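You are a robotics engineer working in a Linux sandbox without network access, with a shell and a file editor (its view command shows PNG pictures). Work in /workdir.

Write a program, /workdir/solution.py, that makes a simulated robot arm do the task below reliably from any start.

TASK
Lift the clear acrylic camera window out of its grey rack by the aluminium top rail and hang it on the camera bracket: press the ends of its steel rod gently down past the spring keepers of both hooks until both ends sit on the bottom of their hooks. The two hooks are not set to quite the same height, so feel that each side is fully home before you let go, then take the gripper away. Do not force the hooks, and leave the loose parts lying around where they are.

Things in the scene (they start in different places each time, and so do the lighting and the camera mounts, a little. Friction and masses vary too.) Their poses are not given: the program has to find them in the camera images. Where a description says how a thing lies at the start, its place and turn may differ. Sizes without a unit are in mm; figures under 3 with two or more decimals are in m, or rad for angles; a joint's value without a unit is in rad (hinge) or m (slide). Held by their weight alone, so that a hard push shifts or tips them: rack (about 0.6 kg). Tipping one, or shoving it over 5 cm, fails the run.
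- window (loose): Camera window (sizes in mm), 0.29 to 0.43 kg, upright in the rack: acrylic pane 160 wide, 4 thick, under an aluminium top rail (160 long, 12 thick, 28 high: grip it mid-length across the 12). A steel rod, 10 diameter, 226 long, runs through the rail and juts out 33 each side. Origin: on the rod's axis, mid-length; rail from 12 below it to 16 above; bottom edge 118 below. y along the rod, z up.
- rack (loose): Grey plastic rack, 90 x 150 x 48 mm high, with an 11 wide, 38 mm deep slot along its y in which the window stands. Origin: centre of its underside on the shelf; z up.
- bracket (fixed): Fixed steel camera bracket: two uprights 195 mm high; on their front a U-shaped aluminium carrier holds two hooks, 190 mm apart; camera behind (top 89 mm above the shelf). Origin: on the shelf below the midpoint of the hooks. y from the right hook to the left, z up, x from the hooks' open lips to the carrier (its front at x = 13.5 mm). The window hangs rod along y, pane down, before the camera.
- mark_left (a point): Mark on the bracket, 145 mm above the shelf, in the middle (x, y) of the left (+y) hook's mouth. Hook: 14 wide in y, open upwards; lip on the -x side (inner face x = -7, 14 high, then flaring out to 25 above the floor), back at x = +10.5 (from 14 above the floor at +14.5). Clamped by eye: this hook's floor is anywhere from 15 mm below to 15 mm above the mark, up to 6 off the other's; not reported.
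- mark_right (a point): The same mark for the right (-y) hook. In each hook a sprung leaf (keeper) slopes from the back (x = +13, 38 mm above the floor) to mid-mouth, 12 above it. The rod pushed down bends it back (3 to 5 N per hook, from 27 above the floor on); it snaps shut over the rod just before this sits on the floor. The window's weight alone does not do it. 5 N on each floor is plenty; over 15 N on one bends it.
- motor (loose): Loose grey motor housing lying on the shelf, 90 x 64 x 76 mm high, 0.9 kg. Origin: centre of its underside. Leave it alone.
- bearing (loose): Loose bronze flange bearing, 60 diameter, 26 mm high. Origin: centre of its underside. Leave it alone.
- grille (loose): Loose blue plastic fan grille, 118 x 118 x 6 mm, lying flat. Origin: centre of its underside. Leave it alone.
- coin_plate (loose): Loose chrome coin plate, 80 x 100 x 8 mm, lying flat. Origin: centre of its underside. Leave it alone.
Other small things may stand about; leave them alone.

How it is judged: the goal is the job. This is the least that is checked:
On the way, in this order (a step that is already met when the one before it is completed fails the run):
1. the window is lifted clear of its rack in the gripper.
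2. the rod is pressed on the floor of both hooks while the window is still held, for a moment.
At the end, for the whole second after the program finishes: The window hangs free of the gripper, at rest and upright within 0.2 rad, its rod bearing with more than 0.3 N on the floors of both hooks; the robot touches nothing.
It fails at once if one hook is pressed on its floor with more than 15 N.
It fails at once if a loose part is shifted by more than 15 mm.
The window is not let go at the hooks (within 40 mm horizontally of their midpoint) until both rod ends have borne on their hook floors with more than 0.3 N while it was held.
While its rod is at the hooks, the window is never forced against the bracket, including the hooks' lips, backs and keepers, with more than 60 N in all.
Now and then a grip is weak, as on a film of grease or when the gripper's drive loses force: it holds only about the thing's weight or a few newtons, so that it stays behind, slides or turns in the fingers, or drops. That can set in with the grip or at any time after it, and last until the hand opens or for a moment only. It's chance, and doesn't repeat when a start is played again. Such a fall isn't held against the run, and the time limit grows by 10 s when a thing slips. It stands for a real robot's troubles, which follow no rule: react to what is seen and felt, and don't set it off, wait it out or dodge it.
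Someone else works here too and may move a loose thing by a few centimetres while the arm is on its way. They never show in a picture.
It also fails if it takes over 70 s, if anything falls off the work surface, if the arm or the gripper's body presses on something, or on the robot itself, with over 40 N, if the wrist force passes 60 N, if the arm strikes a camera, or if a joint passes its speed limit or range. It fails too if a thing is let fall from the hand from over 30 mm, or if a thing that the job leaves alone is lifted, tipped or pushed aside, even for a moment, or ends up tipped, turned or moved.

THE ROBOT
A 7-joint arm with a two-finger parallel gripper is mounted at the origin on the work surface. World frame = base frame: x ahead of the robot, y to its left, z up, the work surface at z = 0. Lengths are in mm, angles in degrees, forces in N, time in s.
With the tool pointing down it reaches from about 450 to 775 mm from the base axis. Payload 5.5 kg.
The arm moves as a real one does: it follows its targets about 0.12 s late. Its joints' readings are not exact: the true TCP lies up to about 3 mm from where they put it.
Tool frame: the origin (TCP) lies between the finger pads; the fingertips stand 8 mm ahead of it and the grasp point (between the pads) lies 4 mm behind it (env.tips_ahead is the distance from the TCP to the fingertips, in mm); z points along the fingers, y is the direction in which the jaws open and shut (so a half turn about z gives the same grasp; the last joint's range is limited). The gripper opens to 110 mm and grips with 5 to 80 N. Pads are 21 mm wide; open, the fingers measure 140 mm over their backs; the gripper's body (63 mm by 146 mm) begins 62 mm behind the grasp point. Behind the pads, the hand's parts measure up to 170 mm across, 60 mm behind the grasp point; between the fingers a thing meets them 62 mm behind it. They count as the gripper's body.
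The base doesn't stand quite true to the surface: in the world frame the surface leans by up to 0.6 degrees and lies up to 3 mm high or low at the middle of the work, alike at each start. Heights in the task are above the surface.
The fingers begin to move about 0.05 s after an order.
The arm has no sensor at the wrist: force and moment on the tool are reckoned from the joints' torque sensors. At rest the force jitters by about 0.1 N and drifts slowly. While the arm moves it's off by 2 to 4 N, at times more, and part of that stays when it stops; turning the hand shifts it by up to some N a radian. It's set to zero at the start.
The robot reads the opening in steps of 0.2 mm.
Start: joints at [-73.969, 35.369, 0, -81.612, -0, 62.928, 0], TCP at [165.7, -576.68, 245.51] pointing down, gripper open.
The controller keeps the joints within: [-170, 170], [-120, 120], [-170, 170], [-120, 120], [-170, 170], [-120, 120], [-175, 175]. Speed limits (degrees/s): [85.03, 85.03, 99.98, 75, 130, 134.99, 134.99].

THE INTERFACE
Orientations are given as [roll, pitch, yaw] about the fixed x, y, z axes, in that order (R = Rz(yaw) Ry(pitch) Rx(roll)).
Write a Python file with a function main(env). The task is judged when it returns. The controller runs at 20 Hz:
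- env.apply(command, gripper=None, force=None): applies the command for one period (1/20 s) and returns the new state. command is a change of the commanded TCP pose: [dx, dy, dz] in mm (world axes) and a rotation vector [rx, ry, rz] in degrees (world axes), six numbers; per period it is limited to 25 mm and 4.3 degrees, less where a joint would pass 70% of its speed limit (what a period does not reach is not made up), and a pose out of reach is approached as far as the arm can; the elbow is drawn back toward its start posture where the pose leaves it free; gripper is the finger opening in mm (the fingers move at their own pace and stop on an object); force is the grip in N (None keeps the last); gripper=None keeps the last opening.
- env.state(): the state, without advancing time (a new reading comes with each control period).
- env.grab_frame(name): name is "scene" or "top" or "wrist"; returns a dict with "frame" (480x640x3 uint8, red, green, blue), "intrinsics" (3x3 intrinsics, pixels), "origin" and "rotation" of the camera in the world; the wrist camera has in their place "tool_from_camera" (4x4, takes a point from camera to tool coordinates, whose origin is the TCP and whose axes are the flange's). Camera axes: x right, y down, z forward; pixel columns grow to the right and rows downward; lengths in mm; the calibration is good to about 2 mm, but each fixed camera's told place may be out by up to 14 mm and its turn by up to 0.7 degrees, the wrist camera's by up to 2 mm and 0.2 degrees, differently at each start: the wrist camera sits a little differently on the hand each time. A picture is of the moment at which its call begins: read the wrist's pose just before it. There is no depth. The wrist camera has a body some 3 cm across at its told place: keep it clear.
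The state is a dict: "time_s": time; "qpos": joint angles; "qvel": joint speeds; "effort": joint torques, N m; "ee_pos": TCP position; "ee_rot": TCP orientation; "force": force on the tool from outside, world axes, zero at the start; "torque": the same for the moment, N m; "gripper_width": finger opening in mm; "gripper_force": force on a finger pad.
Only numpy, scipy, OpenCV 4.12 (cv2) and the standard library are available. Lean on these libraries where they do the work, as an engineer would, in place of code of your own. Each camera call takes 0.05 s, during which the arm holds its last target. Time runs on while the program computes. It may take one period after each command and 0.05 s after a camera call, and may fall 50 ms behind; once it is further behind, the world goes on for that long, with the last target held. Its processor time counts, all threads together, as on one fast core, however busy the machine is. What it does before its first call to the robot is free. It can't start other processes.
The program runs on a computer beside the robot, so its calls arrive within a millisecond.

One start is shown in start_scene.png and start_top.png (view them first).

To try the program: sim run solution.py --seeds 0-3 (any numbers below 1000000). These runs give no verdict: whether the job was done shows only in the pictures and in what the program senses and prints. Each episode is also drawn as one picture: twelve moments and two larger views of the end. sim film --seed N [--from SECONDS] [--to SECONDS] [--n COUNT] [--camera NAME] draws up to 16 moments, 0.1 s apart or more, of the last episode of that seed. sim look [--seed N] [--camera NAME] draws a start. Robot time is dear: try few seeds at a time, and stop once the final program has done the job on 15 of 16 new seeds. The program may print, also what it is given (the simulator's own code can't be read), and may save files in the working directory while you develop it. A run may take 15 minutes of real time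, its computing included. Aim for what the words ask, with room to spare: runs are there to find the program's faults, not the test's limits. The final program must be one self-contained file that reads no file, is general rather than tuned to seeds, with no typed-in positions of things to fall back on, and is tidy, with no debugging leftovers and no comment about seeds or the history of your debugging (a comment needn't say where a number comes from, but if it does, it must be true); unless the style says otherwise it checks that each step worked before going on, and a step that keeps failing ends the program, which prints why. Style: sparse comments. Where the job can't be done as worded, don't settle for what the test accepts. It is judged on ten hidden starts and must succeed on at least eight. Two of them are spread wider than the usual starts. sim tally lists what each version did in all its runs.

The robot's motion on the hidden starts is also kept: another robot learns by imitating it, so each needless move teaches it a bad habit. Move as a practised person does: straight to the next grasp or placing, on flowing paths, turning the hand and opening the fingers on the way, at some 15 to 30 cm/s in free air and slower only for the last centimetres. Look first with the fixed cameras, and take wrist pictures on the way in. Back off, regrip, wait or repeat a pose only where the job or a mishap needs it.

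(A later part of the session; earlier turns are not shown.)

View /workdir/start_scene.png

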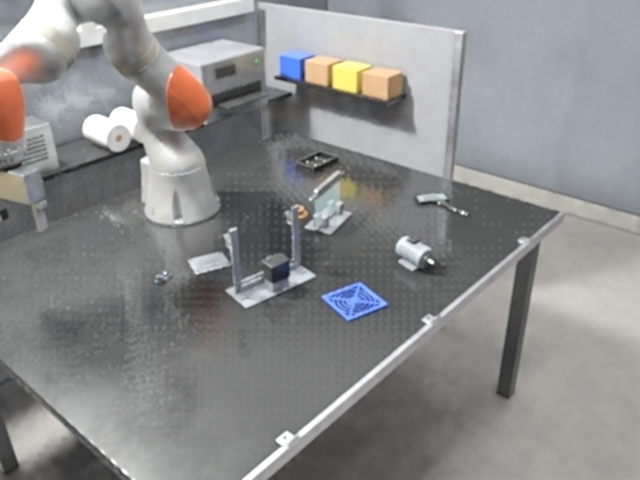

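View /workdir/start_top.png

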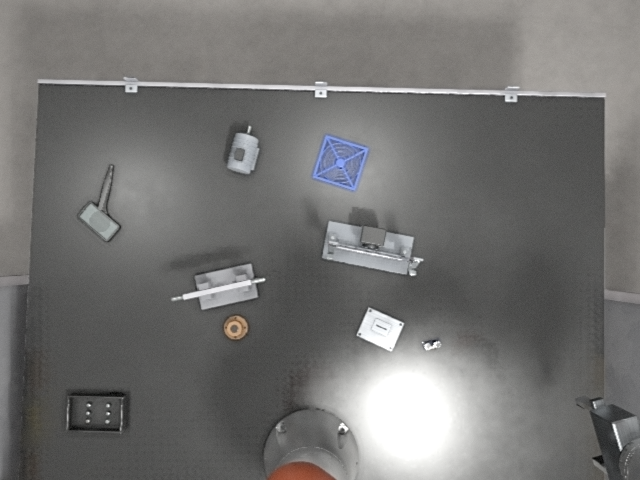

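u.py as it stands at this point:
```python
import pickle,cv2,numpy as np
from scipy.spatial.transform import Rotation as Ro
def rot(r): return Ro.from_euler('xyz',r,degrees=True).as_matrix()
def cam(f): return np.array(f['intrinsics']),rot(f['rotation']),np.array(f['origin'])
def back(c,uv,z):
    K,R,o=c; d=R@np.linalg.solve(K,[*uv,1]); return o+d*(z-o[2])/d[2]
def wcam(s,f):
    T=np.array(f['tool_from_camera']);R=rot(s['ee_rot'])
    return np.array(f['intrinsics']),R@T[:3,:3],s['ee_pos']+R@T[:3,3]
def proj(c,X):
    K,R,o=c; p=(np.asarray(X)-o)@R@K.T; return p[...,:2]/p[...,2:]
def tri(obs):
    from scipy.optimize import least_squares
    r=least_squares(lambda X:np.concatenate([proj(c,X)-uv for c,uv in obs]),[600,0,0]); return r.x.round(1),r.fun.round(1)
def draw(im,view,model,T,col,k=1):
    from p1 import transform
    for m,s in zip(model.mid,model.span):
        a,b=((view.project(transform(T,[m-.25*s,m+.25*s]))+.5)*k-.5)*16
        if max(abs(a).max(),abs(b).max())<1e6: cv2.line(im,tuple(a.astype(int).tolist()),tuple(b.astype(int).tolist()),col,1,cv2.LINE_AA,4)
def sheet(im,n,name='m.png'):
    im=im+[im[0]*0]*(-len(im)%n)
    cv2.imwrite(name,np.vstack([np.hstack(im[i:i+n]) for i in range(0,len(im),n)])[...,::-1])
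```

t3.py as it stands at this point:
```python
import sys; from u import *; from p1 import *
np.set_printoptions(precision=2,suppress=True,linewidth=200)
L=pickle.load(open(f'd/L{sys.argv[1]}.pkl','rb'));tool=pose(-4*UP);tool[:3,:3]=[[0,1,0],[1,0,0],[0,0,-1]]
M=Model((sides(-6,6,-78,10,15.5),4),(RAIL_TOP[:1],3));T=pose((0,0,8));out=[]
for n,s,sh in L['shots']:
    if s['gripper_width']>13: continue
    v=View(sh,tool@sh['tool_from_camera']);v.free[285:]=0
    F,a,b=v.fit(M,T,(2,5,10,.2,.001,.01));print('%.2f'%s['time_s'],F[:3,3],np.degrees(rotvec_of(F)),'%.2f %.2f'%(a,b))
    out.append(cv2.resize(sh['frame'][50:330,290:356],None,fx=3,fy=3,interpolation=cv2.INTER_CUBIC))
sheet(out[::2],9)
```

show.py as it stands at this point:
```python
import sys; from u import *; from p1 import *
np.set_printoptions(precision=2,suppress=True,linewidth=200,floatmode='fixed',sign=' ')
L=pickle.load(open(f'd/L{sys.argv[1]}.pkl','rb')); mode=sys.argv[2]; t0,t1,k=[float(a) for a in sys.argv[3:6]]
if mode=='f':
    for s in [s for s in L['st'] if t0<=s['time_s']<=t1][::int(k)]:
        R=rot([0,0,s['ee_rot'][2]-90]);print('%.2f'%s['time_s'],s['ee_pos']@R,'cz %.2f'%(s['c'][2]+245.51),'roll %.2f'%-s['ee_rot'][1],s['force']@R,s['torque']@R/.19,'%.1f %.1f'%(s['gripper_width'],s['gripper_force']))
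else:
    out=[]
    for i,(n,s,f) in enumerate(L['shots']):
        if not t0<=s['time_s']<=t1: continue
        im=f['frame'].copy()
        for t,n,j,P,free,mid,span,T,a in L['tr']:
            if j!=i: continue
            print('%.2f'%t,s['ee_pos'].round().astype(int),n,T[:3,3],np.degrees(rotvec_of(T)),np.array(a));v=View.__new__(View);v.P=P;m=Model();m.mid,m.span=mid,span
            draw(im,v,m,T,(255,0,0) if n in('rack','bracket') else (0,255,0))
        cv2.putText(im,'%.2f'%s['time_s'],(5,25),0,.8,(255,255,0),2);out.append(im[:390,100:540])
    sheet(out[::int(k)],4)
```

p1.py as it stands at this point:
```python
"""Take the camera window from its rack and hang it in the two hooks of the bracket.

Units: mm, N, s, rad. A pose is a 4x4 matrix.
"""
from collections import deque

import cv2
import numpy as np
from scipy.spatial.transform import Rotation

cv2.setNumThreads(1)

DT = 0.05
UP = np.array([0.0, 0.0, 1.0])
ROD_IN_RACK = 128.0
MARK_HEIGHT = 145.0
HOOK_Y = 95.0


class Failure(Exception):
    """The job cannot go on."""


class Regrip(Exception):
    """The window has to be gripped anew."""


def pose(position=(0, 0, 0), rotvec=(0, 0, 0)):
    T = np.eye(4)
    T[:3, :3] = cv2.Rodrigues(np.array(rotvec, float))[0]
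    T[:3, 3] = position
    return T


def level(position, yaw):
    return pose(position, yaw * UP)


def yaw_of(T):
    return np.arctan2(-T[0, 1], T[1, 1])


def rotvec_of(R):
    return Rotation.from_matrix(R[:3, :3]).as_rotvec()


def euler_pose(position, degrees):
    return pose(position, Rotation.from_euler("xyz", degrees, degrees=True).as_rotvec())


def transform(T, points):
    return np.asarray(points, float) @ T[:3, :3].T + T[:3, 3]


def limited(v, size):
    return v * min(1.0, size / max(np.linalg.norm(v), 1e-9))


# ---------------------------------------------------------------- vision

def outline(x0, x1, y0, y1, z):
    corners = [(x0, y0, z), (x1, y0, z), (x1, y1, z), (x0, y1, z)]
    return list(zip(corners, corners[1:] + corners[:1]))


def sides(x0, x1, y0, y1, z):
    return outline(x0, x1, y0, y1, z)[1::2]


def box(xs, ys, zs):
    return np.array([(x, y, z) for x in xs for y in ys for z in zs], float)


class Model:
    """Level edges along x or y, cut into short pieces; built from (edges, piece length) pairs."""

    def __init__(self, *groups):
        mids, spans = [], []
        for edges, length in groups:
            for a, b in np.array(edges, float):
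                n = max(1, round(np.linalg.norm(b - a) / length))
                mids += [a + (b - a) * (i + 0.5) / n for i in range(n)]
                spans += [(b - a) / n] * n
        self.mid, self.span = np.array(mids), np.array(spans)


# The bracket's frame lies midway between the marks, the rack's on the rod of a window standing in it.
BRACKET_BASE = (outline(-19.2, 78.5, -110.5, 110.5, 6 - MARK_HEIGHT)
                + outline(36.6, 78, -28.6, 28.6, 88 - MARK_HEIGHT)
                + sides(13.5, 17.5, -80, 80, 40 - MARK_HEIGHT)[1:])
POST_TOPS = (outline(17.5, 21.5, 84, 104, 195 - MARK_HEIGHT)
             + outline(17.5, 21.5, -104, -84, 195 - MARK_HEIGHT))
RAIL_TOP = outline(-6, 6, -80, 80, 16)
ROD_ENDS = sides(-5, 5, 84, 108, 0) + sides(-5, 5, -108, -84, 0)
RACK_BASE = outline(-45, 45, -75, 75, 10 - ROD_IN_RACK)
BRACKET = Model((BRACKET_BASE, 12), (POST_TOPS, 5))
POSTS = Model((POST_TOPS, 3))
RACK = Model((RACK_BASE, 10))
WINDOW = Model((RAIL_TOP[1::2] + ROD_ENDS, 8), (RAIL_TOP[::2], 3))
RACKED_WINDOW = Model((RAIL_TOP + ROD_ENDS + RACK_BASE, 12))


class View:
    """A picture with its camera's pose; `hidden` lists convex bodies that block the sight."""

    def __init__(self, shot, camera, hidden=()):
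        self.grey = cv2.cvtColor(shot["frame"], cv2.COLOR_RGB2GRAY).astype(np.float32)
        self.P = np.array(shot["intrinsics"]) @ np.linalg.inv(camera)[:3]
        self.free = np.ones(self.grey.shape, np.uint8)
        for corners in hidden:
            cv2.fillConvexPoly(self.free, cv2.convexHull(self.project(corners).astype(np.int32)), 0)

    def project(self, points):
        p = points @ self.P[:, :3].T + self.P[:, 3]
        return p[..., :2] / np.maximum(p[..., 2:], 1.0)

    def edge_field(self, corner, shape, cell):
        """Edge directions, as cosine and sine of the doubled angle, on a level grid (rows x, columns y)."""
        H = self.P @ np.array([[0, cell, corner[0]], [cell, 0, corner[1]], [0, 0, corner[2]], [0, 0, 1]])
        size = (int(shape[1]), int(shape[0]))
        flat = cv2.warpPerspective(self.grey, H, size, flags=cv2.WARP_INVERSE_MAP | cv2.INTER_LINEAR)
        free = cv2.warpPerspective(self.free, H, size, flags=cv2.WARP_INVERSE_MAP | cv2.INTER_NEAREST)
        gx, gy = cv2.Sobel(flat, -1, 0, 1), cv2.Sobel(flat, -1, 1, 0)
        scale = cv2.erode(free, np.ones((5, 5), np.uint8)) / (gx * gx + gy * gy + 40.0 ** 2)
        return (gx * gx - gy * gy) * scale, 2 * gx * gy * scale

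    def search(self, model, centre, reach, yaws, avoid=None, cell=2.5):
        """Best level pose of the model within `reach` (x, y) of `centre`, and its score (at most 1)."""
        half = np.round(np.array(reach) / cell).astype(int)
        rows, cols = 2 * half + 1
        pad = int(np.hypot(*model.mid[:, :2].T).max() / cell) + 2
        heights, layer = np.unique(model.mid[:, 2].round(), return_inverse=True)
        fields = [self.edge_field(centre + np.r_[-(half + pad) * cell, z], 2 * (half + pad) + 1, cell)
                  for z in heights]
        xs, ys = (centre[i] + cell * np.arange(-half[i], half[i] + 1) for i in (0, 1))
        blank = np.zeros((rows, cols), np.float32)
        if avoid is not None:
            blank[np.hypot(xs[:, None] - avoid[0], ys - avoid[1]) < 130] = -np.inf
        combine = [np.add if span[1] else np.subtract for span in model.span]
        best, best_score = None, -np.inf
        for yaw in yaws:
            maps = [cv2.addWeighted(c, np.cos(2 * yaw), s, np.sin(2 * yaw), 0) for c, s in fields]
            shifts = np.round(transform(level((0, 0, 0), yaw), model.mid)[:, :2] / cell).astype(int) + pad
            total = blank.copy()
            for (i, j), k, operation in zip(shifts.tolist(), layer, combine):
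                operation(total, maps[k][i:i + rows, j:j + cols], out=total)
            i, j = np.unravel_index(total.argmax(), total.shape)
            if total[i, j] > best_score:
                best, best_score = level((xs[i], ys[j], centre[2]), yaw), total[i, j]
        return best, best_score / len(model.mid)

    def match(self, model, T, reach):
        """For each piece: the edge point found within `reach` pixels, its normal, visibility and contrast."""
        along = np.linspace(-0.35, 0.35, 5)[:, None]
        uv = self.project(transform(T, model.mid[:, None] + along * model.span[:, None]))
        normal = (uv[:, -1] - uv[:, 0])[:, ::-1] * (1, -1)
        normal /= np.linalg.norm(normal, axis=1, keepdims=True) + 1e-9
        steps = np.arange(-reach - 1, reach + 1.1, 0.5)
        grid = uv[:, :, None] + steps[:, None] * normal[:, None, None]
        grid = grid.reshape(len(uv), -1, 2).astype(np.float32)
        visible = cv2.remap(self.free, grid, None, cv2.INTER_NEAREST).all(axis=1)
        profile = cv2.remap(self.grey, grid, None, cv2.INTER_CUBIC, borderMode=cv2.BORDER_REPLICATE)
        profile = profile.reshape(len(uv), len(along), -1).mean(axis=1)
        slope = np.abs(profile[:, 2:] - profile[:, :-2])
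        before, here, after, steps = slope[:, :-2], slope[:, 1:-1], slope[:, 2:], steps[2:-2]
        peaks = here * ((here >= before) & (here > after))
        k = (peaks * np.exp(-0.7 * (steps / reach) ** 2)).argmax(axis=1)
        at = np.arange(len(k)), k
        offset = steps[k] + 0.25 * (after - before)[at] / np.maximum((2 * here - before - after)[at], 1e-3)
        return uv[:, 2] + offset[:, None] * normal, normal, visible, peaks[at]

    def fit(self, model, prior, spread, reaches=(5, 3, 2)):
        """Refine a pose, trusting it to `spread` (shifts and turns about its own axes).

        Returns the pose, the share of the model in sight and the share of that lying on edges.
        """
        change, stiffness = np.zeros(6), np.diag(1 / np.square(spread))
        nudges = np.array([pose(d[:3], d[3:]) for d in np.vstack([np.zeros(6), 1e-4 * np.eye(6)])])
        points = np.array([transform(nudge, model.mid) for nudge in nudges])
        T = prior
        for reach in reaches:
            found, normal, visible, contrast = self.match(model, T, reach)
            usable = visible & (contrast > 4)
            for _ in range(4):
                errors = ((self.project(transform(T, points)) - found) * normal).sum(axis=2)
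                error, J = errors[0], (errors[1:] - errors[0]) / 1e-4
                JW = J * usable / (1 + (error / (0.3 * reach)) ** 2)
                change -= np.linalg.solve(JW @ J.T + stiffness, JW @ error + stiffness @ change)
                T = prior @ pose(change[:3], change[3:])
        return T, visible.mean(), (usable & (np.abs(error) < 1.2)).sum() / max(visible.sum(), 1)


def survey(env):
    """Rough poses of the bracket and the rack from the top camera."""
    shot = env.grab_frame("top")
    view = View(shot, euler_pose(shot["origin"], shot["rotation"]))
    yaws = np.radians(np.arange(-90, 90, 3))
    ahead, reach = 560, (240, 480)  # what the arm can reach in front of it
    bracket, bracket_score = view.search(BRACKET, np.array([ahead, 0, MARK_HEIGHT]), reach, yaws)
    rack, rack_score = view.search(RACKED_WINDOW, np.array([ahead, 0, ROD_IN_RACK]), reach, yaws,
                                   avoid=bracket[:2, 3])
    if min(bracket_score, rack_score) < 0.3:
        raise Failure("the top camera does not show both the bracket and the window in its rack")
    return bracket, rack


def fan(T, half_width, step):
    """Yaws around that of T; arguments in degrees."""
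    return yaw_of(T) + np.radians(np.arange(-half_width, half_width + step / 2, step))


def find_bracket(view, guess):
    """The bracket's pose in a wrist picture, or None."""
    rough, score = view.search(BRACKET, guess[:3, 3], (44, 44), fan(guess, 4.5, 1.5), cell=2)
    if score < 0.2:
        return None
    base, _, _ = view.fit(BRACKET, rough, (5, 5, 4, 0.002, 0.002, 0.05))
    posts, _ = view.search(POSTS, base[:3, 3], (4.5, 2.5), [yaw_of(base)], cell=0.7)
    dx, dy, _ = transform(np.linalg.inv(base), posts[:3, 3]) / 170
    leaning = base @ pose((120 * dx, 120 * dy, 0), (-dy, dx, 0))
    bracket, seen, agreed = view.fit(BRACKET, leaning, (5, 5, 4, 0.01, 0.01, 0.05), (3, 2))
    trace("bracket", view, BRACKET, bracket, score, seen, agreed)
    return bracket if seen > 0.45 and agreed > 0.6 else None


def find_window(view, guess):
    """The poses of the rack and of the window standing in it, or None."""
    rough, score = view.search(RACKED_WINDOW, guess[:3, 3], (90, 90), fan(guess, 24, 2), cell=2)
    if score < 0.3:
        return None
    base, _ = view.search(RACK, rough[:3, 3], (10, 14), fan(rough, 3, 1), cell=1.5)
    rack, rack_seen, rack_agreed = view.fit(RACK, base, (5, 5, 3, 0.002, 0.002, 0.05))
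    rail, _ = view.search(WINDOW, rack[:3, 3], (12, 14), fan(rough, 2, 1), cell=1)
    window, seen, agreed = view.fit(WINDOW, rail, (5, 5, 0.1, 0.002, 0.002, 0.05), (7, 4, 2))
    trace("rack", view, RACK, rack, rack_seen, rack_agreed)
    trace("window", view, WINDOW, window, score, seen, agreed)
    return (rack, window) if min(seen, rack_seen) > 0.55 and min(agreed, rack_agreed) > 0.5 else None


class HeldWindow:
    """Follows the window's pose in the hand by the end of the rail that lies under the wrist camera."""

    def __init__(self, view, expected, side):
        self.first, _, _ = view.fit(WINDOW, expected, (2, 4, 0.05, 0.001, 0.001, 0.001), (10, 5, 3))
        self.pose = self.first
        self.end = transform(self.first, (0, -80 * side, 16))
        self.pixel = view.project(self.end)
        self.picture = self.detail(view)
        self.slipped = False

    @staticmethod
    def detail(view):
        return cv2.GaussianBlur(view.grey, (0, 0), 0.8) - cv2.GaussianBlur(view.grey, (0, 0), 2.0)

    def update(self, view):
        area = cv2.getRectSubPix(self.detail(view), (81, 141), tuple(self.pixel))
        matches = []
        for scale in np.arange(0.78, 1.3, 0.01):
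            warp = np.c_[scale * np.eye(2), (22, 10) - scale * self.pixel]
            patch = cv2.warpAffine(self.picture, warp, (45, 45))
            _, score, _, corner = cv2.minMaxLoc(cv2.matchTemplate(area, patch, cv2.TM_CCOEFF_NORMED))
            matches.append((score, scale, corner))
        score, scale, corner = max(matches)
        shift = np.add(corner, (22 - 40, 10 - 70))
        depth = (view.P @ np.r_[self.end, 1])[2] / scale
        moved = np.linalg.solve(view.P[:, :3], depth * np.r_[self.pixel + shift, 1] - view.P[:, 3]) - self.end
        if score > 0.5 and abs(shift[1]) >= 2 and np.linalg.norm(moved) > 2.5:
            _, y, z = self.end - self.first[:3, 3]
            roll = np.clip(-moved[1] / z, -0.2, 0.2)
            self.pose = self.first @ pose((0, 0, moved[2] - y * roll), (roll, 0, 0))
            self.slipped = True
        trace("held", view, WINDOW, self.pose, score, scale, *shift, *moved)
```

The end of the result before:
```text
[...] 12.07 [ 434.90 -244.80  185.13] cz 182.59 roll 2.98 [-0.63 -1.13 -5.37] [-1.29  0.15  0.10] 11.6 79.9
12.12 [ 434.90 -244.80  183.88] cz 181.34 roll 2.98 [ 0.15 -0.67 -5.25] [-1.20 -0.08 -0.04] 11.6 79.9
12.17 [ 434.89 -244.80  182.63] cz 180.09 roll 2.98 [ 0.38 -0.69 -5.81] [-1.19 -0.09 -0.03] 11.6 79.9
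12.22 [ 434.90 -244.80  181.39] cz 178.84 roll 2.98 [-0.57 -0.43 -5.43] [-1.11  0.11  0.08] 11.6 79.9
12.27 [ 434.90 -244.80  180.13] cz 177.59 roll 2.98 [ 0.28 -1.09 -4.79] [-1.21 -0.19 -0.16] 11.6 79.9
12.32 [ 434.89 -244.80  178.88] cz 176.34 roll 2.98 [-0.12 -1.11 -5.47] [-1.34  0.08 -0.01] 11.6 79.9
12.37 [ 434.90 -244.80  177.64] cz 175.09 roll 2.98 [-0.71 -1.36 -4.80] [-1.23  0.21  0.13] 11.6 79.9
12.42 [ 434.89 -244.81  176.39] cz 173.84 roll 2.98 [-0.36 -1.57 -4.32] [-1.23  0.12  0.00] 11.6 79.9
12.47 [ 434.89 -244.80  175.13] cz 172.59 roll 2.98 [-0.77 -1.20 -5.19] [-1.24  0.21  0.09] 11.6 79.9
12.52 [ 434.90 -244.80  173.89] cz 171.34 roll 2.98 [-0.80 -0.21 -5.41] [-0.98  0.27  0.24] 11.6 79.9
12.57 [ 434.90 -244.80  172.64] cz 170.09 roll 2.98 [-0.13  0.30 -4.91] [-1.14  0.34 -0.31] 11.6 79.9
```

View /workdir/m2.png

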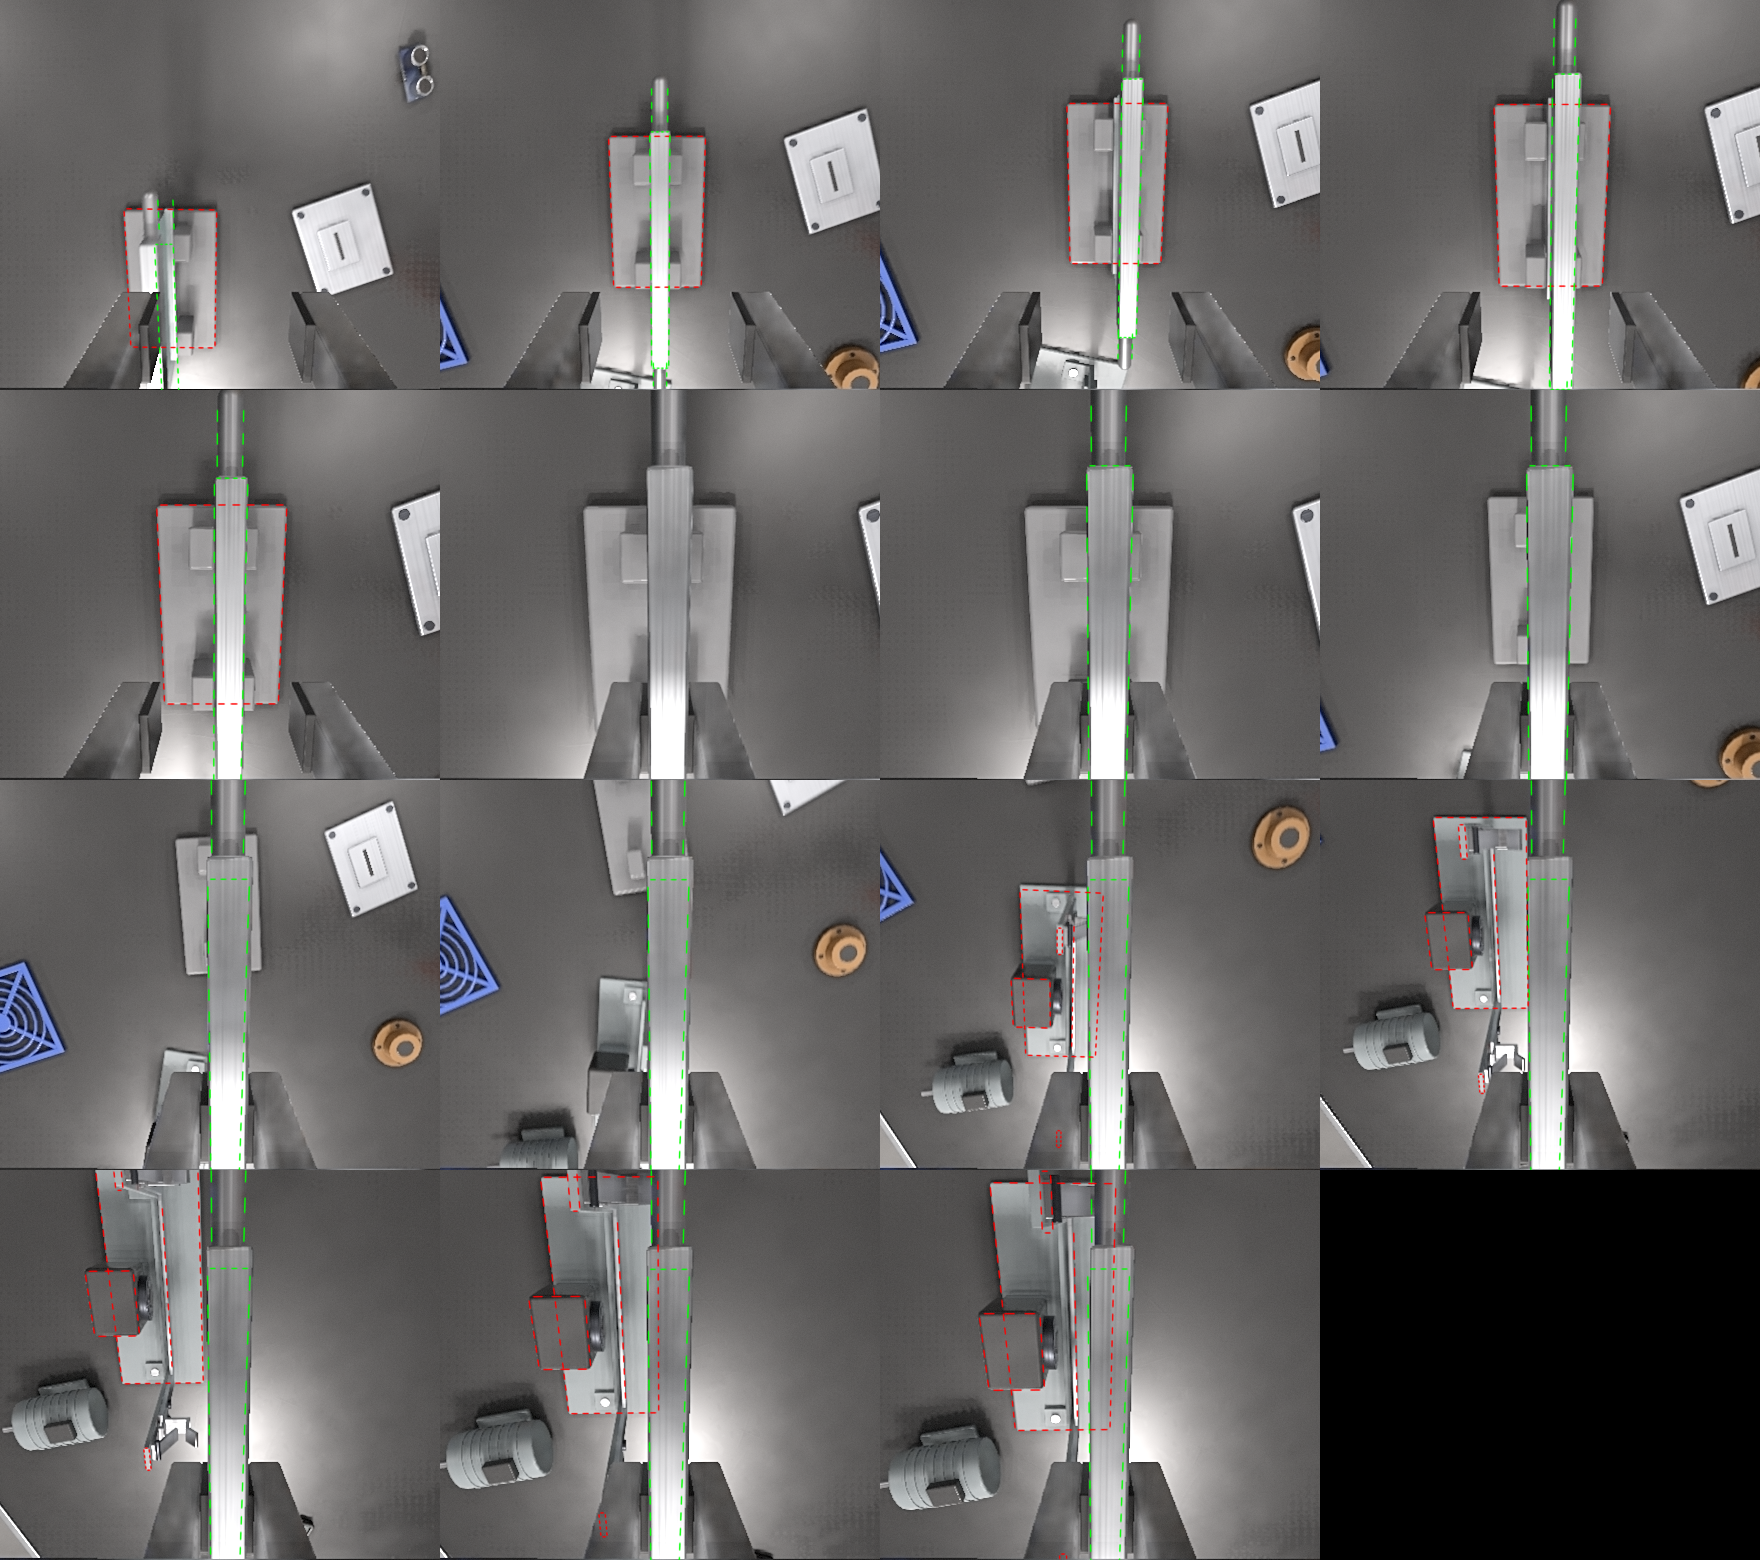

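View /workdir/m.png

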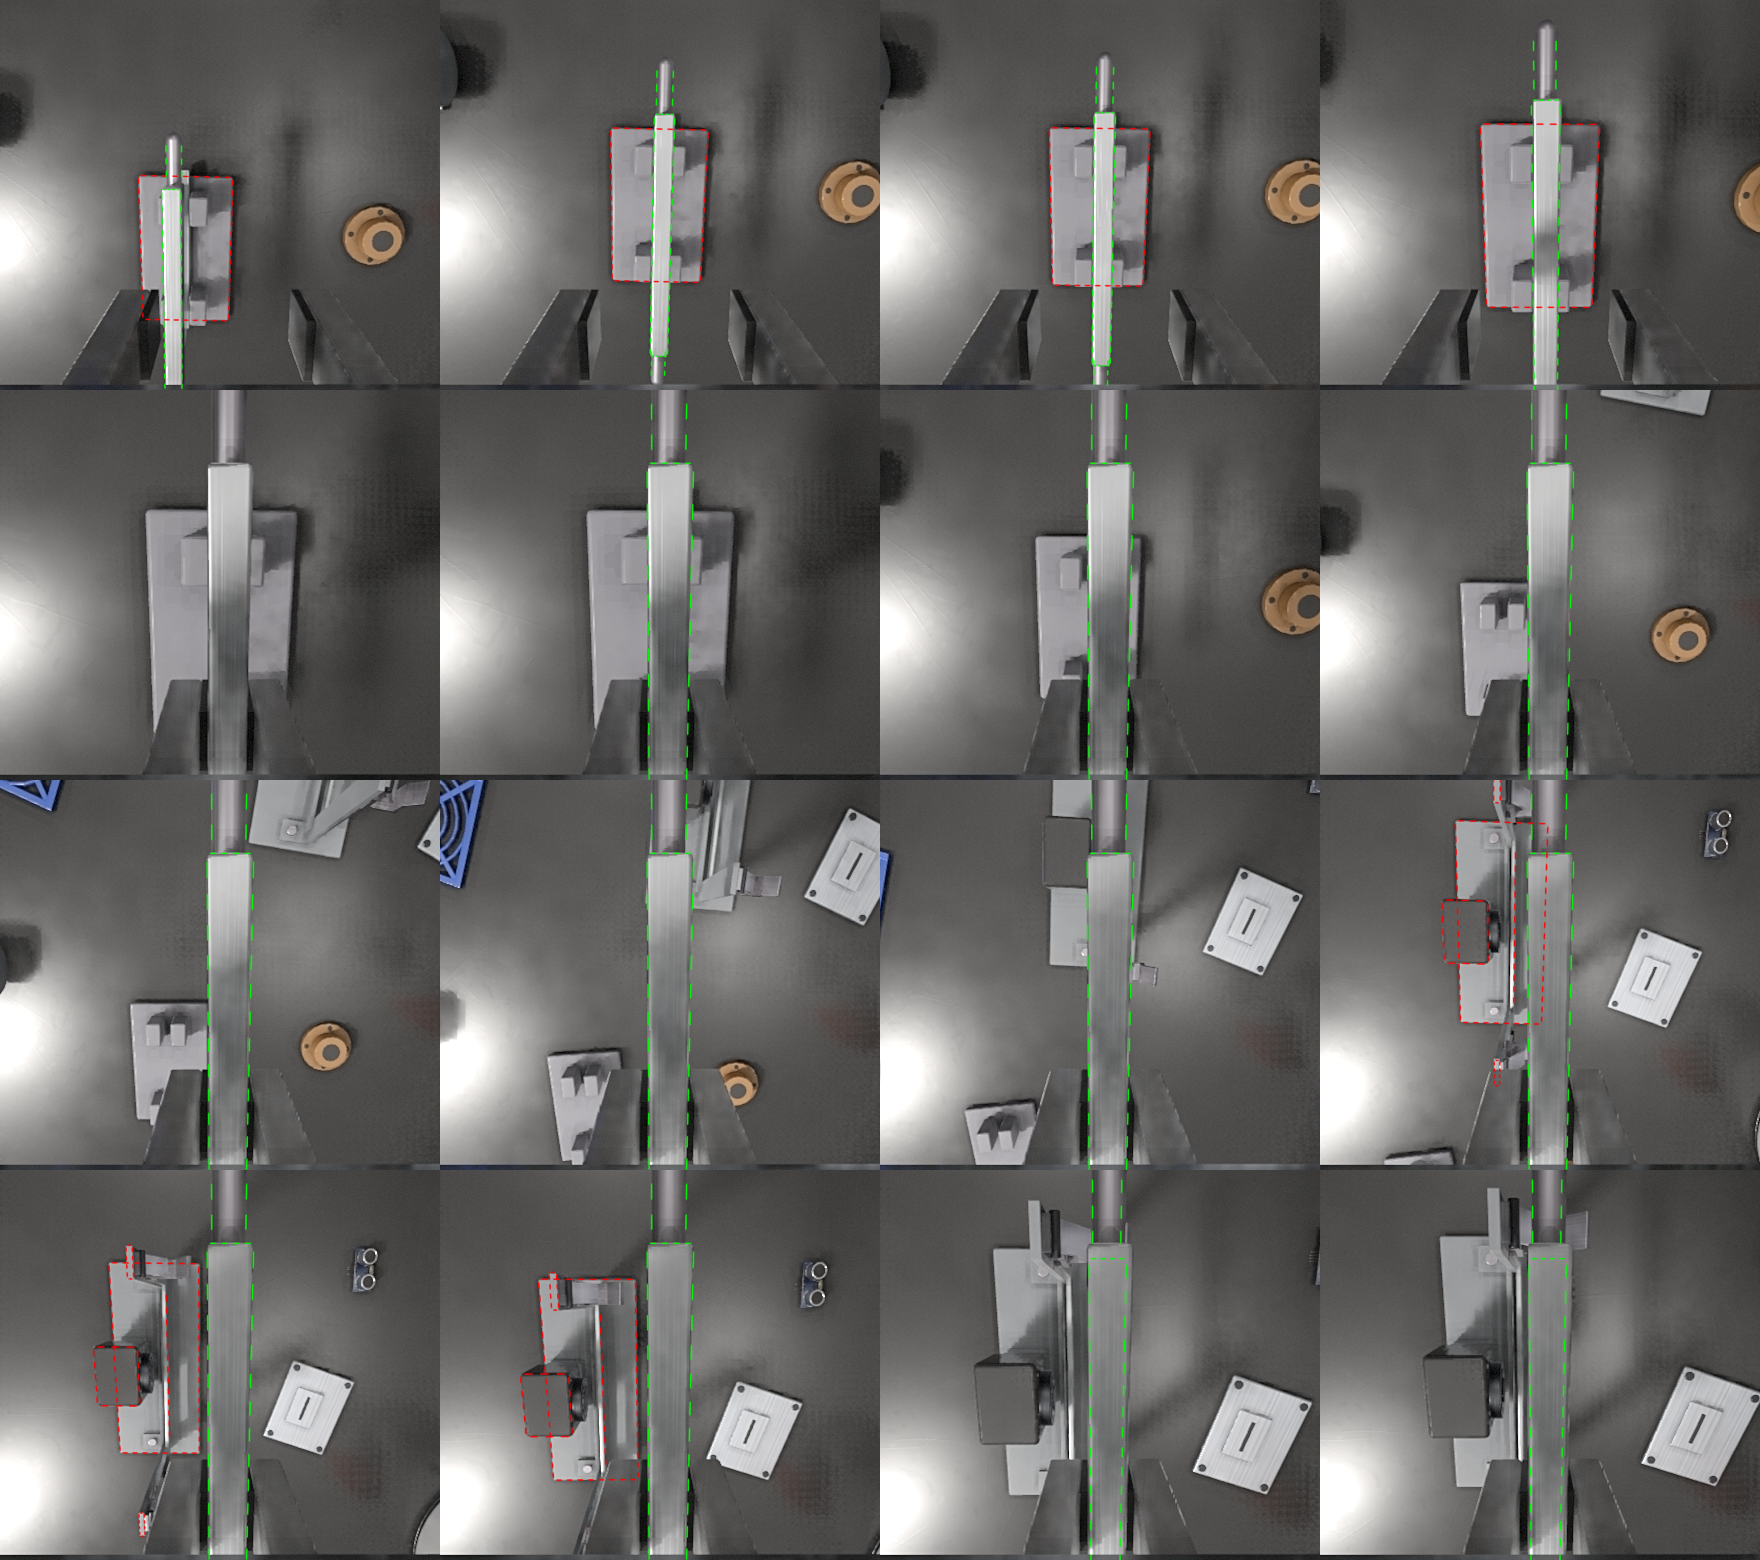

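```bash
cd /workdir; python3 - <<'E'
s=open('p1.py').read()
s=s[:s.index('class HeldWindow')]+'''class HeldWindow:
    """The window's pose in the hand. How far it has slid along the fingers shows in the rail's top."""

    def __init__(self, view, expected, side):
        self.first, _, _ = view.fit(WINDOW, expected, (2, 4, 0.05, 0.001, 0.001, 0.001), (10, 5, 3))
        x, y = np.meshgrid(np.arange(-7, 7.1, 0.25), side * np.r_[-84:-76:0.25, -76:-14:1.0])
        self.top = transform(self.first, np.dstack([x, y, np.full(x.shape, 16)]))
        self.pattern = self.patterns(view, [0])[0]
        self.slide = 0.0

    @property
    def pose(self):
        return pose(self.slide * UP) @ self.first

    def patterns(self, view, slides):
        detail = cv2.GaussianBlur(view.grey, (0, 0), 0.7) - cv2.GaussianBlur(view.grey, (0, 0), 1.6)
        detail /= np.abs(detail) + 3
        patches = np.array([cv2.remap(detail, view.project(self.top + slide * UP).astype(np.float32), None,
                                      cv2.INTER_LINEAR).ravel() for slide in slides])
        patches -= patches.mean(axis=1, keepdims=True)
        return patches / (np.linalg.norm(patches, axis=1, keepdims=True) + 1e-9)

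    def update(self, view):
        slides = self.slide + np.r_[0, -24:13]
        patterns = self.patterns(view, slides)
        scores = patterns @ self.pattern / np.linalg.norm(self.pattern)
        best = scores.argmax() if scores.max() > max(0.4, scores[0] + 0.12) else 0
        self.slide = slides[best]
        self.pattern += 0.3 * (patterns[best] - self.pattern)  # reflections change along the way
        trace("held", view, WINDOW, self.pose, self.slide, slides[scores.argmax()], scores.max(), scores[0],scores[21],scores[15])
'''
open('p1.py','w').write(s)
E
cat > t3.py <<'E'
import sys,glob,p1,time; from u import *; from p1 import *
tool=pose(-4*UP);tool[:3,:3]=[[0,1,0],[1,0,0],[0,0,-1]]
p1.trace=lambda n,v,m,T,*a:print('%d/%d %.2f(%.2f %.2f %.2f)'%a,end=' | ')
for f in glob.glob('d/L*.pkl'):
  L=pickle.load(open(f,'rb'));H=None;print('\n',f)
  for n,s,sh in L['shots']:
    if s['gripper_width']>13: continue
    v=View(sh,tool@sh['tool_from_camera']);v.free[285:]=0;t=time.time()
    if H is None:H=HeldWindow(v,pose((0,0,8*('476028' in f))),1)
    else:H.update(v)
print(time.time()-t)
E
python3 t3.py; python3 show.py 483734 f 8.4 9.3 1;python3 show.py 483734 p 6 99 1 | grep -v held; python3 show.py 483734 f 16 26 8;  python3 show.py 494165 f 8.6 14 2;  python3 show.py 494165 p 6 99 1 | grep -v held
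```

```text

 d/L480763.pkl
0/0 0.96(0.96 0.67 0.29) | 0/0 0.88(0.88 0.61 0.27) | 0/0 0.58(0.58 0.48 0.29) | 0/0 0.71(0.71 0.43 0.15) | 0/0 0.75(0.75 0.55 0.24) | 0/0 0.73(0.73 0.56 0.23) | 0/0 0.78(0.78 0.57 0.17) | 0/0 0.87(0.87 0.63 0.23) | 0/3 0.26(0.18 -0.05 -0.15) | 
 d/L476028.pkl
0/0 0.96(0.96 0.56 0.02) | 0/0 0.94(0.94 0.56 0.03) | 0/0 0.93(0.93 0.54 0.02) | 0/0 0.94(0.94 0.53 -0.01) | 0/0 0.88(0.88 0.50 -0.02) | 0/0 0.86(0.86 0.44 -0.03) | 0/0 0.82(0.82 0.48 0.02) | 0/0 0.84(0.84 0.50 0.02) | 0/0 0.79(0.79 0.50 0.06) | 0/0 0.87(0.87 0.56 0.05) | 0/0 0.92(0.92 0.58 0.05) | 0/0 0.88(0.88 0.56 0.03) | 0/0 0.87(0.87 0.54 -0.05) | 
 d/L494165.pkl
0/-1 0.77(0.74 0.69 0.26) | 0/-1 0.72(0.69 0.65 0.26) | 0/0 0.80(0.80 0.65 0.25) | 0/0 0.87(0.87 0.64 0.20) | 0/0 0.89(0.89 0.64 0.21) | 0/0 0.88(0.88 0.63 0.25) | 0/0 0.88(0.88 0.63 0.26) | 0/0 0.85(0.85 0.57 0.20) | 0/0 0.87(0.87 0.60 0.24) | 0/0 0.92(0.92 0.64 0.27) | 0/0 0.86(0.86 0.65 0.33) | 0/0 0.89(0.89 0.68 0.30) | 
 d/L508442.pkl
0/0 0.96(0.96 0.64 0.30) | 0/0 0.88(0.88 0.57 0.27) | 0/0 0.83(0.83 0.53 0.26) | 0/0 0.82(0.82 0.52 0.26) | 0/0 0.71(0.71 0.45 0.22) | 0/0 0.72(0.72 0.40 0.21) | 0/0 0.74(0.74 0.39 0.20) | 0/0 0.81(0.81 0.40 0.20) | 0/0 0.85(0.85 0.46 0.20) | 0/0 0.80(0.80 0.49 0.27) | 0/0 0.82(0.82 0.49 0.25) | 
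 d/L483734.pkl
0/0 0.96(0.96 0.59 0.04) | 0/0 0.91(0.91 0.56 0.06) | 0/0 0.85(0.85 0.50 0.05) | 0/0 0.86(0.86 0.54 0.13) | 0/0 0.90(0.90 0.60 0.16) | 0/0 0.91(0.91 0.61 0.16) | 0/0 0.88(0.88 0.60 0.18) | 0/0 0.90(0.90 0.58 0.17) | 0/0 0.89(0.89 0.61 0.15) | 0.006704568862915039
8.43 [658.97 -21.48 224.38] cz 214.87 roll -0.00 [ 2.37 -0.03 -3.13] [-0.49 -2.96  1.30] 11.6 60.0
8.47 [660.61 -20.97 219.81] cz 211.02 roll -0.00 [ 2.86  1.00 -3.13] [ 1.25 -4.15  0.86] 11.6 60.0
8.57 [662.98 -20.21 212.75] cz 209.27 roll -0.00 [ 2.67  0.94 -3.98] [ 1.15 -3.55  0.70] 11.6 60.0
8.62 [663.68 -20.01 210.94] cz 208.02 roll -0.00 [ 2.25  0.01 -2.71] [-0.74 -2.48  1.40] 11.6 60.0
8.68 [664.23 -19.84 209.42] cz 206.77 roll -0.00 [ 2.89  0.33 -2.44] [-0.18 -3.59  1.40] 11.6 60.0
8.72 [664.62 -19.73 208.06] cz 205.52 roll -0.00 [ 2.58  0.03 -2.52] [-0.68 -3.07  1.51] 11.6 60.0
8.78 [664.89 -19.63 206.76] cz 204.27 roll -0.00 [ 1.71 -0.16 -2.28] [-0.99 -1.68  1.19] 11.6 60.0
8.82 [665.08 -19.57 205.50] cz 203.02 roll -0.00 [ 1.53 -0.43 -1.87] [-1.45 -1.16  1.28] 11.6 60.0
8.88 [665.21 -19.54 204.24] cz 201.77 roll -0.00 [ 2.38 -0.58 -2.16] [-1.81 -3.04  2.15] 11.6 60.0
8.93 [665.31 -19.51 202.99] cz 200.52 roll -0.00 [ 2.09 -0.81 -2.62] [-1.57 -2.92  1.88] 11.6 60.0
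8.97 [665.37 -19.48 201.75] cz 199.27 roll -0.00 [ 2.42 -0.71 -2.66] [-1.71 -3.45  2.24] 11.6 60.0
9.03 [665.41 -19.47 200.51] cz 198.67 roll -0.00 [ 1.66 -0.33 -2.80] [-1.07 -2.04  1.30] 11.6 60.0
9.07 [665.42 -19.46 199.47] cz 198.07 roll -0.00 [ 2.35  0.43 -2.84] [ 0.30 -3.21  1.04] 11.6 60.0
9.12 [665.44 -19.46 198.68] cz 197.47 roll -0.00 [ 2.50  1.27 -2.33] [ 1.30 -2.95  0.36] 11.6 60.0
9.18 [665.46 -19.45 198.00] cz 196.87 roll -0.00 [ 2.71  0.91 -1.86] [ 0.15 -2.93  0.94] 11.6 60.0
9.22 [665.47 -19.46 197.38] cz 196.27 roll -0.00 [ 2.76  1.02 -1.96] [ 0.45 -3.26  1.03] 11.6 60.0
9.28 [665.47 -19.46 196.77] cz 195.67 roll -0.00 [ 2.87  0.60 -1.08] [-0.28 -2.76  1.16] 11.6 60.0
7.17 [ 592 -107  343] bracket [ 638.41 -176.84  151.03] [  0.14  -0.91 -13.87] [ 0.62  0.93  0.82]
7.47 [ 599 -166  341] bracket [ 639.59 -177.15  150.75] [ -0.23  -0.80 -14.12] [ 0.45  0.86  0.72]
7.83 [ 613 -189  300] bracket [ 640.51 -177.50  147.23] [ -0.07  -0.96 -14.02] [ 0.38  0.63  0.78]
8.12 [ 625 -180  252] bracket [ 640.48 -177.02  146.94] [ -0.29  -0.98 -14.05] [ 0.33  0.62  0.73]
26.07 [ 645 -179  255] end [ 644.11 -177.00  155.76] [  0.00   0.00 -13.82] [ 0.66]
16.02 [667.29 -19.43 171.27] cz 171.32 roll 0.60 [-12.43  -0.57   2.86] [-0.74 12.02  1.17] 11.6 60.0
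16.43 [667.30 -19.42 170.26] cz 170.33 roll 0.64 [-11.16  -0.66   1.96] [-0.76  9.66  2.08] 11.6 60.0
16.82 [667.31 -19.43 169.26] cz 169.34 roll 0.69 [-11.25  -0.83   2.88] [-2.03 10.92  2.21] 11.6 60.0
17.23 [667.31 -19.42 168.33] cz 168.44 roll 0.70 [-11.16  -0.39   2.64] [-1.05 10.63  1.65] 11.6 60.0
17.62 [667.33 -19.42 167.36] cz 167.44 roll 0.70 [-10.82  -0.29   1.48] [-0.34 10.02  1.46] 11.6 60.0
18.02 [667.34 -19.38 166.35] cz 166.44 roll 0.78 [-9.96  0.51  0.60] [ 0.81  7.85  1.81] 11.6 60.0
18.43 [667.36 -19.44 165.36] cz 165.44 roll 0.89 [-10.05  -0.72   0.93] [-0.81  8.69  1.88] 11.6 60.0
18.82 [667.37 -19.41 164.35] cz 164.44 roll 0.92 [-9.83 -0.78  0.87] [-1.24  8.60  2.19] 11.6 60.0
19.23 [667.38 -19.41 163.35] cz 163.44 roll 0.93 [-10.09  -0.17   1.29] [-0.77  9.84  1.39] 11.6 60.0
19.62 [667.39 -19.42 162.34] cz 162.44 roll 0.93 [-8.40 -0.31  1.51] [-1.44  7.47  2.41] 11.6 60.0
20.02 [667.41 -19.41 161.34] cz 161.44 roll 0.93 [-7.70 -0.47  1.92] [-1.74  7.11  2.62] 11.6 60.0
20.43 [667.43 -19.41 160.35] cz 160.44 roll 0.93 [-8.12 -0.60  1.43] [-1.61  7.49  2.34] 11.6 60.0
20.82 [667.44 -19.41 159.34] cz 159.44 roll 0.93 [-7.63 -0.85  1.23] [-2.35  6.95  2.87] 11.6 60.0
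21.23 [667.43 -19.40 158.32] cz 158.44 roll 0.90 [-6.42 -1.14  0.69] [-2.64  5.71  3.47] 11.6 60.0
21.62 [667.40 -19.38 157.26] cz 157.44 roll 0.89 [-6.05 -0.58 -0.40] [-1.30  5.22  3.10] 11.6 60.0
22.02 [667.33 -19.32 156.16] cz 156.44 roll 0.96 [-6.18 -0.11 -3.31] [ 0.54  4.58  2.90] 11.6 60.0
22.43 [667.76 -19.55 155.39] cz 155.44 roll 1.29 [-1.56  0.59 -1.03] [ 0.10  0.36  4.20] 11.6 60.1
22.82 [667.79 -19.54 154.44] cz 154.44 roll 1.38 [-2.01  0.60 -1.02] [ 0.67  1.13  3.46] 11.6 60.1
23.23 [667.86 -19.58 153.58] cz 153.44 roll 1.45 [-2.59  0.01  2.17] [-2.79  1.34  3.84] 11.6 60.1
23.62 [667.80 -19.62 152.53] cz 152.48 roll 1.03 [-2.92  0.47 -1.30] [-3.51  2.06  3.79] 11.6 60.1
24.02 [668.23 -19.47 151.91] cz 151.73 roll 0.35 [ 2.03 -1.79 -0.54] [-3.86 -3.27  2.47] 11.6 60.0
24.43 [668.36 -19.49 151.19] cz 150.94 roll -0.08 [ 0.17 -1.53  6.36] [-3.64 -1.17  2.22] 11.6 60.0
24.82 [668.41 -19.50 151.15] cz 150.83 roll -0.23 [-0.50 -1.67  8.62] [-2.90 -0.54  2.28] 11.6 60.0
25.23 [668.33 -19.48 150.81] cz 150.80 roll -0.23 [ 2.14 -1.48 -0.66] [-2.08 -3.92  2.77] 37.0 0.0
25.62 [668.39 -21.47 189.66] cz 210.80 roll -0.07 [ 1.74  0.14  0.30] [ 0.02 -2.54  0.93] 50.1 0.0
8.62 [ 380.33  369.03  209.01] cz 206.82 roll -0.02 [-0.33  3.29 -3.33] [ 2.66  0.33  0.44] 11.6 60.0
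8.72 [ 381.08  368.96  206.77] cz 204.32 roll -0.02 [-0.80  2.98 -3.66] [ 2.39  0.54  0.40] 11.6 60.0
8.82 [ 381.51  368.91  204.31] cz 201.82 roll -0.02 [-0.39  2.00 -3.71] [ 1.72  0.28  0.24] 11.6 60.0
8.92 [ 381.73  368.87  201.81] cz 199.32 roll -0.02 [-0.54  2.34 -2.51] [ 1.49  0.09  0.25] 11.6 60.0
9.02 [ 381.84  368.86  199.31] cz 196.82 roll -0.02 [-0.79  3.12 -3.13] [ 2.43  0.49  0.43] 11.6 60.0
9.12 [ 381.90  368.85  196.81] cz 194.32 roll -0.02 [-0.73  3.36 -2.33] [ 2.53  0.42  0.40] 11.6 60.0
9.22 [ 381.93  368.85  194.32] cz 191.82 roll -0.02 [-1.39  4.08 -1.78] [ 2.72  0.77  0.30] 11.6 60.0
9.32 [ 381.94  368.84  191.81] cz 189.32 roll -0.02 [-1.47  2.74 -3.10] [ 1.97  0.98  0.17] 11.6 60.0
9.42 [ 381.94  368.85  189.31] cz 186.82 roll -0.02 [-2.04  3.01 -2.49] [ 2.11  1.33  0.02] 11.6 60.0
9.52 [ 381.96  368.84  186.82] cz 184.32 roll -0.02 [-0.84  3.22 -1.86] [ 2.11  0.39  0.33] 11.6 60.0
9.62 [ 381.96  368.84  184.32] cz 181.82 roll -0.02 [-0.49  2.50 -2.62] [ 1.87  0.16  0.35] 11.6 60.0
9.72 [ 381.95  368.84  181.82] cz 179.32 roll -0.02 [-0.41  3.23 -3.51] [ 2.63  0.19  0.48] 11.6 60.0
9.82 [ 381.94  368.84  179.32] cz 176.82 roll -0.02 [ 0.87  3.31 -3.49] [ 2.81 -0.68  0.81] 11.6 60.0
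9.92 [ 381.95  368.84  176.82] cz 174.32 roll -0.02 [-0.99  3.38 -2.82] [ 2.56  0.68  0.32] 11.6 60.0
10.02 [ 381.90  368.80  174.33] cz 171.82 roll -0.02 [-7.70  2.97  1.22] [ 2.85  6.98  0.43] 11.6 60.0
10.12 [ 381.69  368.74  172.08] cz 170.62 roll -0.04 [-7.64  3.33  0.55] [ 2.74  7.08  0.36] 11.6 60.0
10.22 [ 381.66  368.73  170.59] cz 169.42 roll -0.04 [-8.47  3.78  1.54] [ 2.96  7.71  0.35] 11.6 60.0
10.32 [ 381.64  368.73  169.34] cz 168.22 roll -0.04 [-8.78  3.08  1.55] [ 2.23  7.89  0.20] 11.6 60.0
10.42 [ 381.63  368.72  168.13] cz 167.02 roll -0.04 [-9.35  2.48  1.68] [ 1.67  8.29  0.05] 11.6 60.0
10.52 [ 381.61  368.72  166.92] cz 165.82 roll -0.04 [-9.68  2.82  2.20] [ 1.89  8.41  0.05] 11.6 60.0
10.62 [ 381.60  368.71  165.71] cz 164.62 roll -0.04 [-9.63  3.36  1.41] [ 2.49  8.59  0.13] 11.6 60.0
10.72 [ 381.60  368.71  164.51] cz 163.42 roll -0.04 [-9.50  2.90  0.53] [ 2.37  8.59  0.16] 11.6 60.0
10.82 [ 381.60  368.71  163.31] cz 162.22 roll -0.04 [-9.47  3.01  0.78] [ 2.30  8.56  0.12] 11.6 60.0
10.92 [ 381.59  368.70  162.10] cz 161.02 roll -0.04 [-9.82  3.92  0.64] [ 2.85  8.86  0.18] 11.6 60.0
11.02 [ 381.59  368.70  160.90] cz 159.82 roll -0.04 [-9.14  3.70  0.47] [ 2.76  8.34  0.21] 11.6 60.0
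11.12 [ 381.60  368.70  159.70] cz 158.62 roll -0.04 [-9.29  3.64  0.63] [ 2.76  8.34  0.22] 11.6 60.0
11.22 [ 381.59  368.70  158.50] cz 157.85 roll -0.04 [-9.18  3.28  0.55] [ 2.45  8.30  0.13] 11.6 60.0
11.32 [ 381.58  368.69  157.74] cz 157.45 roll -0.05 [-9.76  3.72 -0.24] [ 2.88  8.70  0.06] 11.6 60.0
11.42 [ 381.56  368.69  157.25] cz 157.06 roll -0.05 [-10.35   3.79  -0.55] [ 3.04  8.90  0.04] 11.6 60.0
11.52 [ 381.54  368.68  156.81] cz 156.64 roll -0.05 [-9.99  3.96 -1.05] [ 3.03  8.95  0.11] 11.6 60.0
11.62 [ 381.53  368.66  156.38] cz 156.21 roll -0.05 [-9.86  4.01 -2.22] [ 3.38  8.82  0.18] 11.6 60.0
11.72 [ 381.50  368.64  155.93] cz 155.82 roll -0.05 [-9.47  4.71 -4.11] [ 3.97  8.67  0.52] 11.6 60.0
11.82 [ 381.65  368.59  155.52] cz 155.46 roll -0.05 [-5.63  4.16 -2.48] [ 3.39  4.93  2.65] 11.6 60.0
11.92 [ 381.83  368.64  155.28] cz 155.17 roll -0.04 [-4.92  4.03 -2.21] [ 3.41  4.25  2.23] 11.6 60.0
12.02 [ 381.85  368.66  154.99] cz 154.87 roll -0.03 [-4.64  4.25 -1.07] [ 3.38  4.08  2.25] 11.6 60.0
12.12 [ 381.85  368.67  154.72] cz 154.59 roll -0.03 [-4.72  4.43 -0.75] [ 3.04  4.14  2.34] 11.6 60.0
12.22 [ 381.86  368.67  154.44] cz 154.34 roll -0.03 [-5.00  5.10 -1.39] [ 3.65  4.35  2.36] 11.6 60.0
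12.32 [ 381.84  368.66  154.15] cz 154.09 roll -0.03 [-4.95  4.88 -2.21] [ 3.49  4.11  2.51] 11.6 60.0
12.42 [ 381.83  368.63  153.87] cz 153.84 roll -0.04 [-5.15  5.02 -3.31] [ 3.69  4.36  2.50] 11.6 60.0
12.52 [ 381.87  368.75  153.63] cz 153.59 roll -0.03 [-0.92  5.43 -3.44] [ 4.44  0.64  0.70] 11.6 60.0
12.62 [ 381.95  368.83  153.44] cz 153.34 roll -0.02 [-1.32  5.18 -2.94] [ 3.97  0.97  0.52] 11.6 60.0
12.72 [ 381.95  368.84  153.19] cz 153.09 roll -0.02 [-1.49  4.81 -2.78] [ 3.71  0.87  0.54] 11.6 60.0
12.82 [ 381.94  368.84  152.94] cz 152.84 roll -0.02 [-1.10  4.82 -2.84] [ 3.56  0.74  0.50] 11.6 60.0
12.92 [ 381.95  368.83  152.69] cz 152.59 roll -0.02 [-1.49  4.34 -2.87] [ 3.44  1.00  0.47] 11.6 60.0
13.02 [ 381.95  368.84  152.44] cz 152.34 roll -0.02 [-1.57  4.62 -2.82] [ 3.39  0.94  0.41] 11.6 60.0
13.12 [ 381.95  368.83  152.19] cz 152.09 roll -0.02 [-1.53  4.29 -1.97] [ 3.54  1.10  0.37] 11.6 60.0
13.22 [ 381.96  368.86  151.96] cz 151.84 roll -0.01 [-1.61  4.48 -1.38] [ 3.65  0.98  0.43] 11.6 60.0
13.32 [ 382.00  368.88  151.84] cz 151.73 roll -0.01 [-2.68  3.69  6.75] [ 2.51  2.05  0.54] 11.6 60.0
13.42 [ 382.02  368.90  151.82] cz 151.75 roll -0.01 [-2.98  3.45  7.35] [ 2.30  2.26  0.48] 11.6 60.0
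13.52 [ 382.03  368.91  151.83] cz 151.72 roll -0.01 [-2.85  3.29  7.57] [ 2.31  2.35  0.53] 11.6 60.0
13.62 [ 382.03  368.91  151.82] cz 151.70 roll -0.01 [-3.08  3.07  8.31] [ 2.11  2.47  0.48] 11.6 60.0
13.72 [ 382.03  368.91  151.81] cz 151.70 roll -0.01 [-3.27  3.09  8.61] [ 2.11  2.53  0.48] 11.6 60.0
13.82 [ 382.04  368.92  151.82] cz 151.70 roll -0.01 [-3.19  3.17  8.38] [ 2.13  2.50  0.56] 11.6 60.0
13.92 [ 382.03  368.91  151.68] cz 151.70 roll -0.01 [-1.75  5.02  1.67] [ 3.66  1.07  0.48] 37.0 0.0
6.47 [544  -5 336] bracket [ 519.64  113.87  146.99] [  0.03  -0.64 -31.35] [ 0.21  0.33  0.94]
7.17 [ 477  135  336] bracket [ 517.37  116.60  147.33] [  0.06  -0.86 -31.18] [ 0.42  0.84  0.68]
7.47 [ 467  159  327] bracket [ 516.03  115.70  148.35] [  0.58  -0.92 -31.04] [ 0.60  0.98  0.82]
7.82 [ 485  146  280] bracket [ 517.45  116.98  147.53] [ -0.20  -0.62 -31.35] [ 0.49  0.84  0.78]
8.12 [ 503  128  241] bracket [ 517.97  115.49  141.99] [  0.10  -0.96 -31.19] [ 0.33  0.62  0.73]
14.77 [ 519  115  255] end [ 513.94  109.24  155.93] [  0.00   0.00 -31.40] [ 0.66]
```

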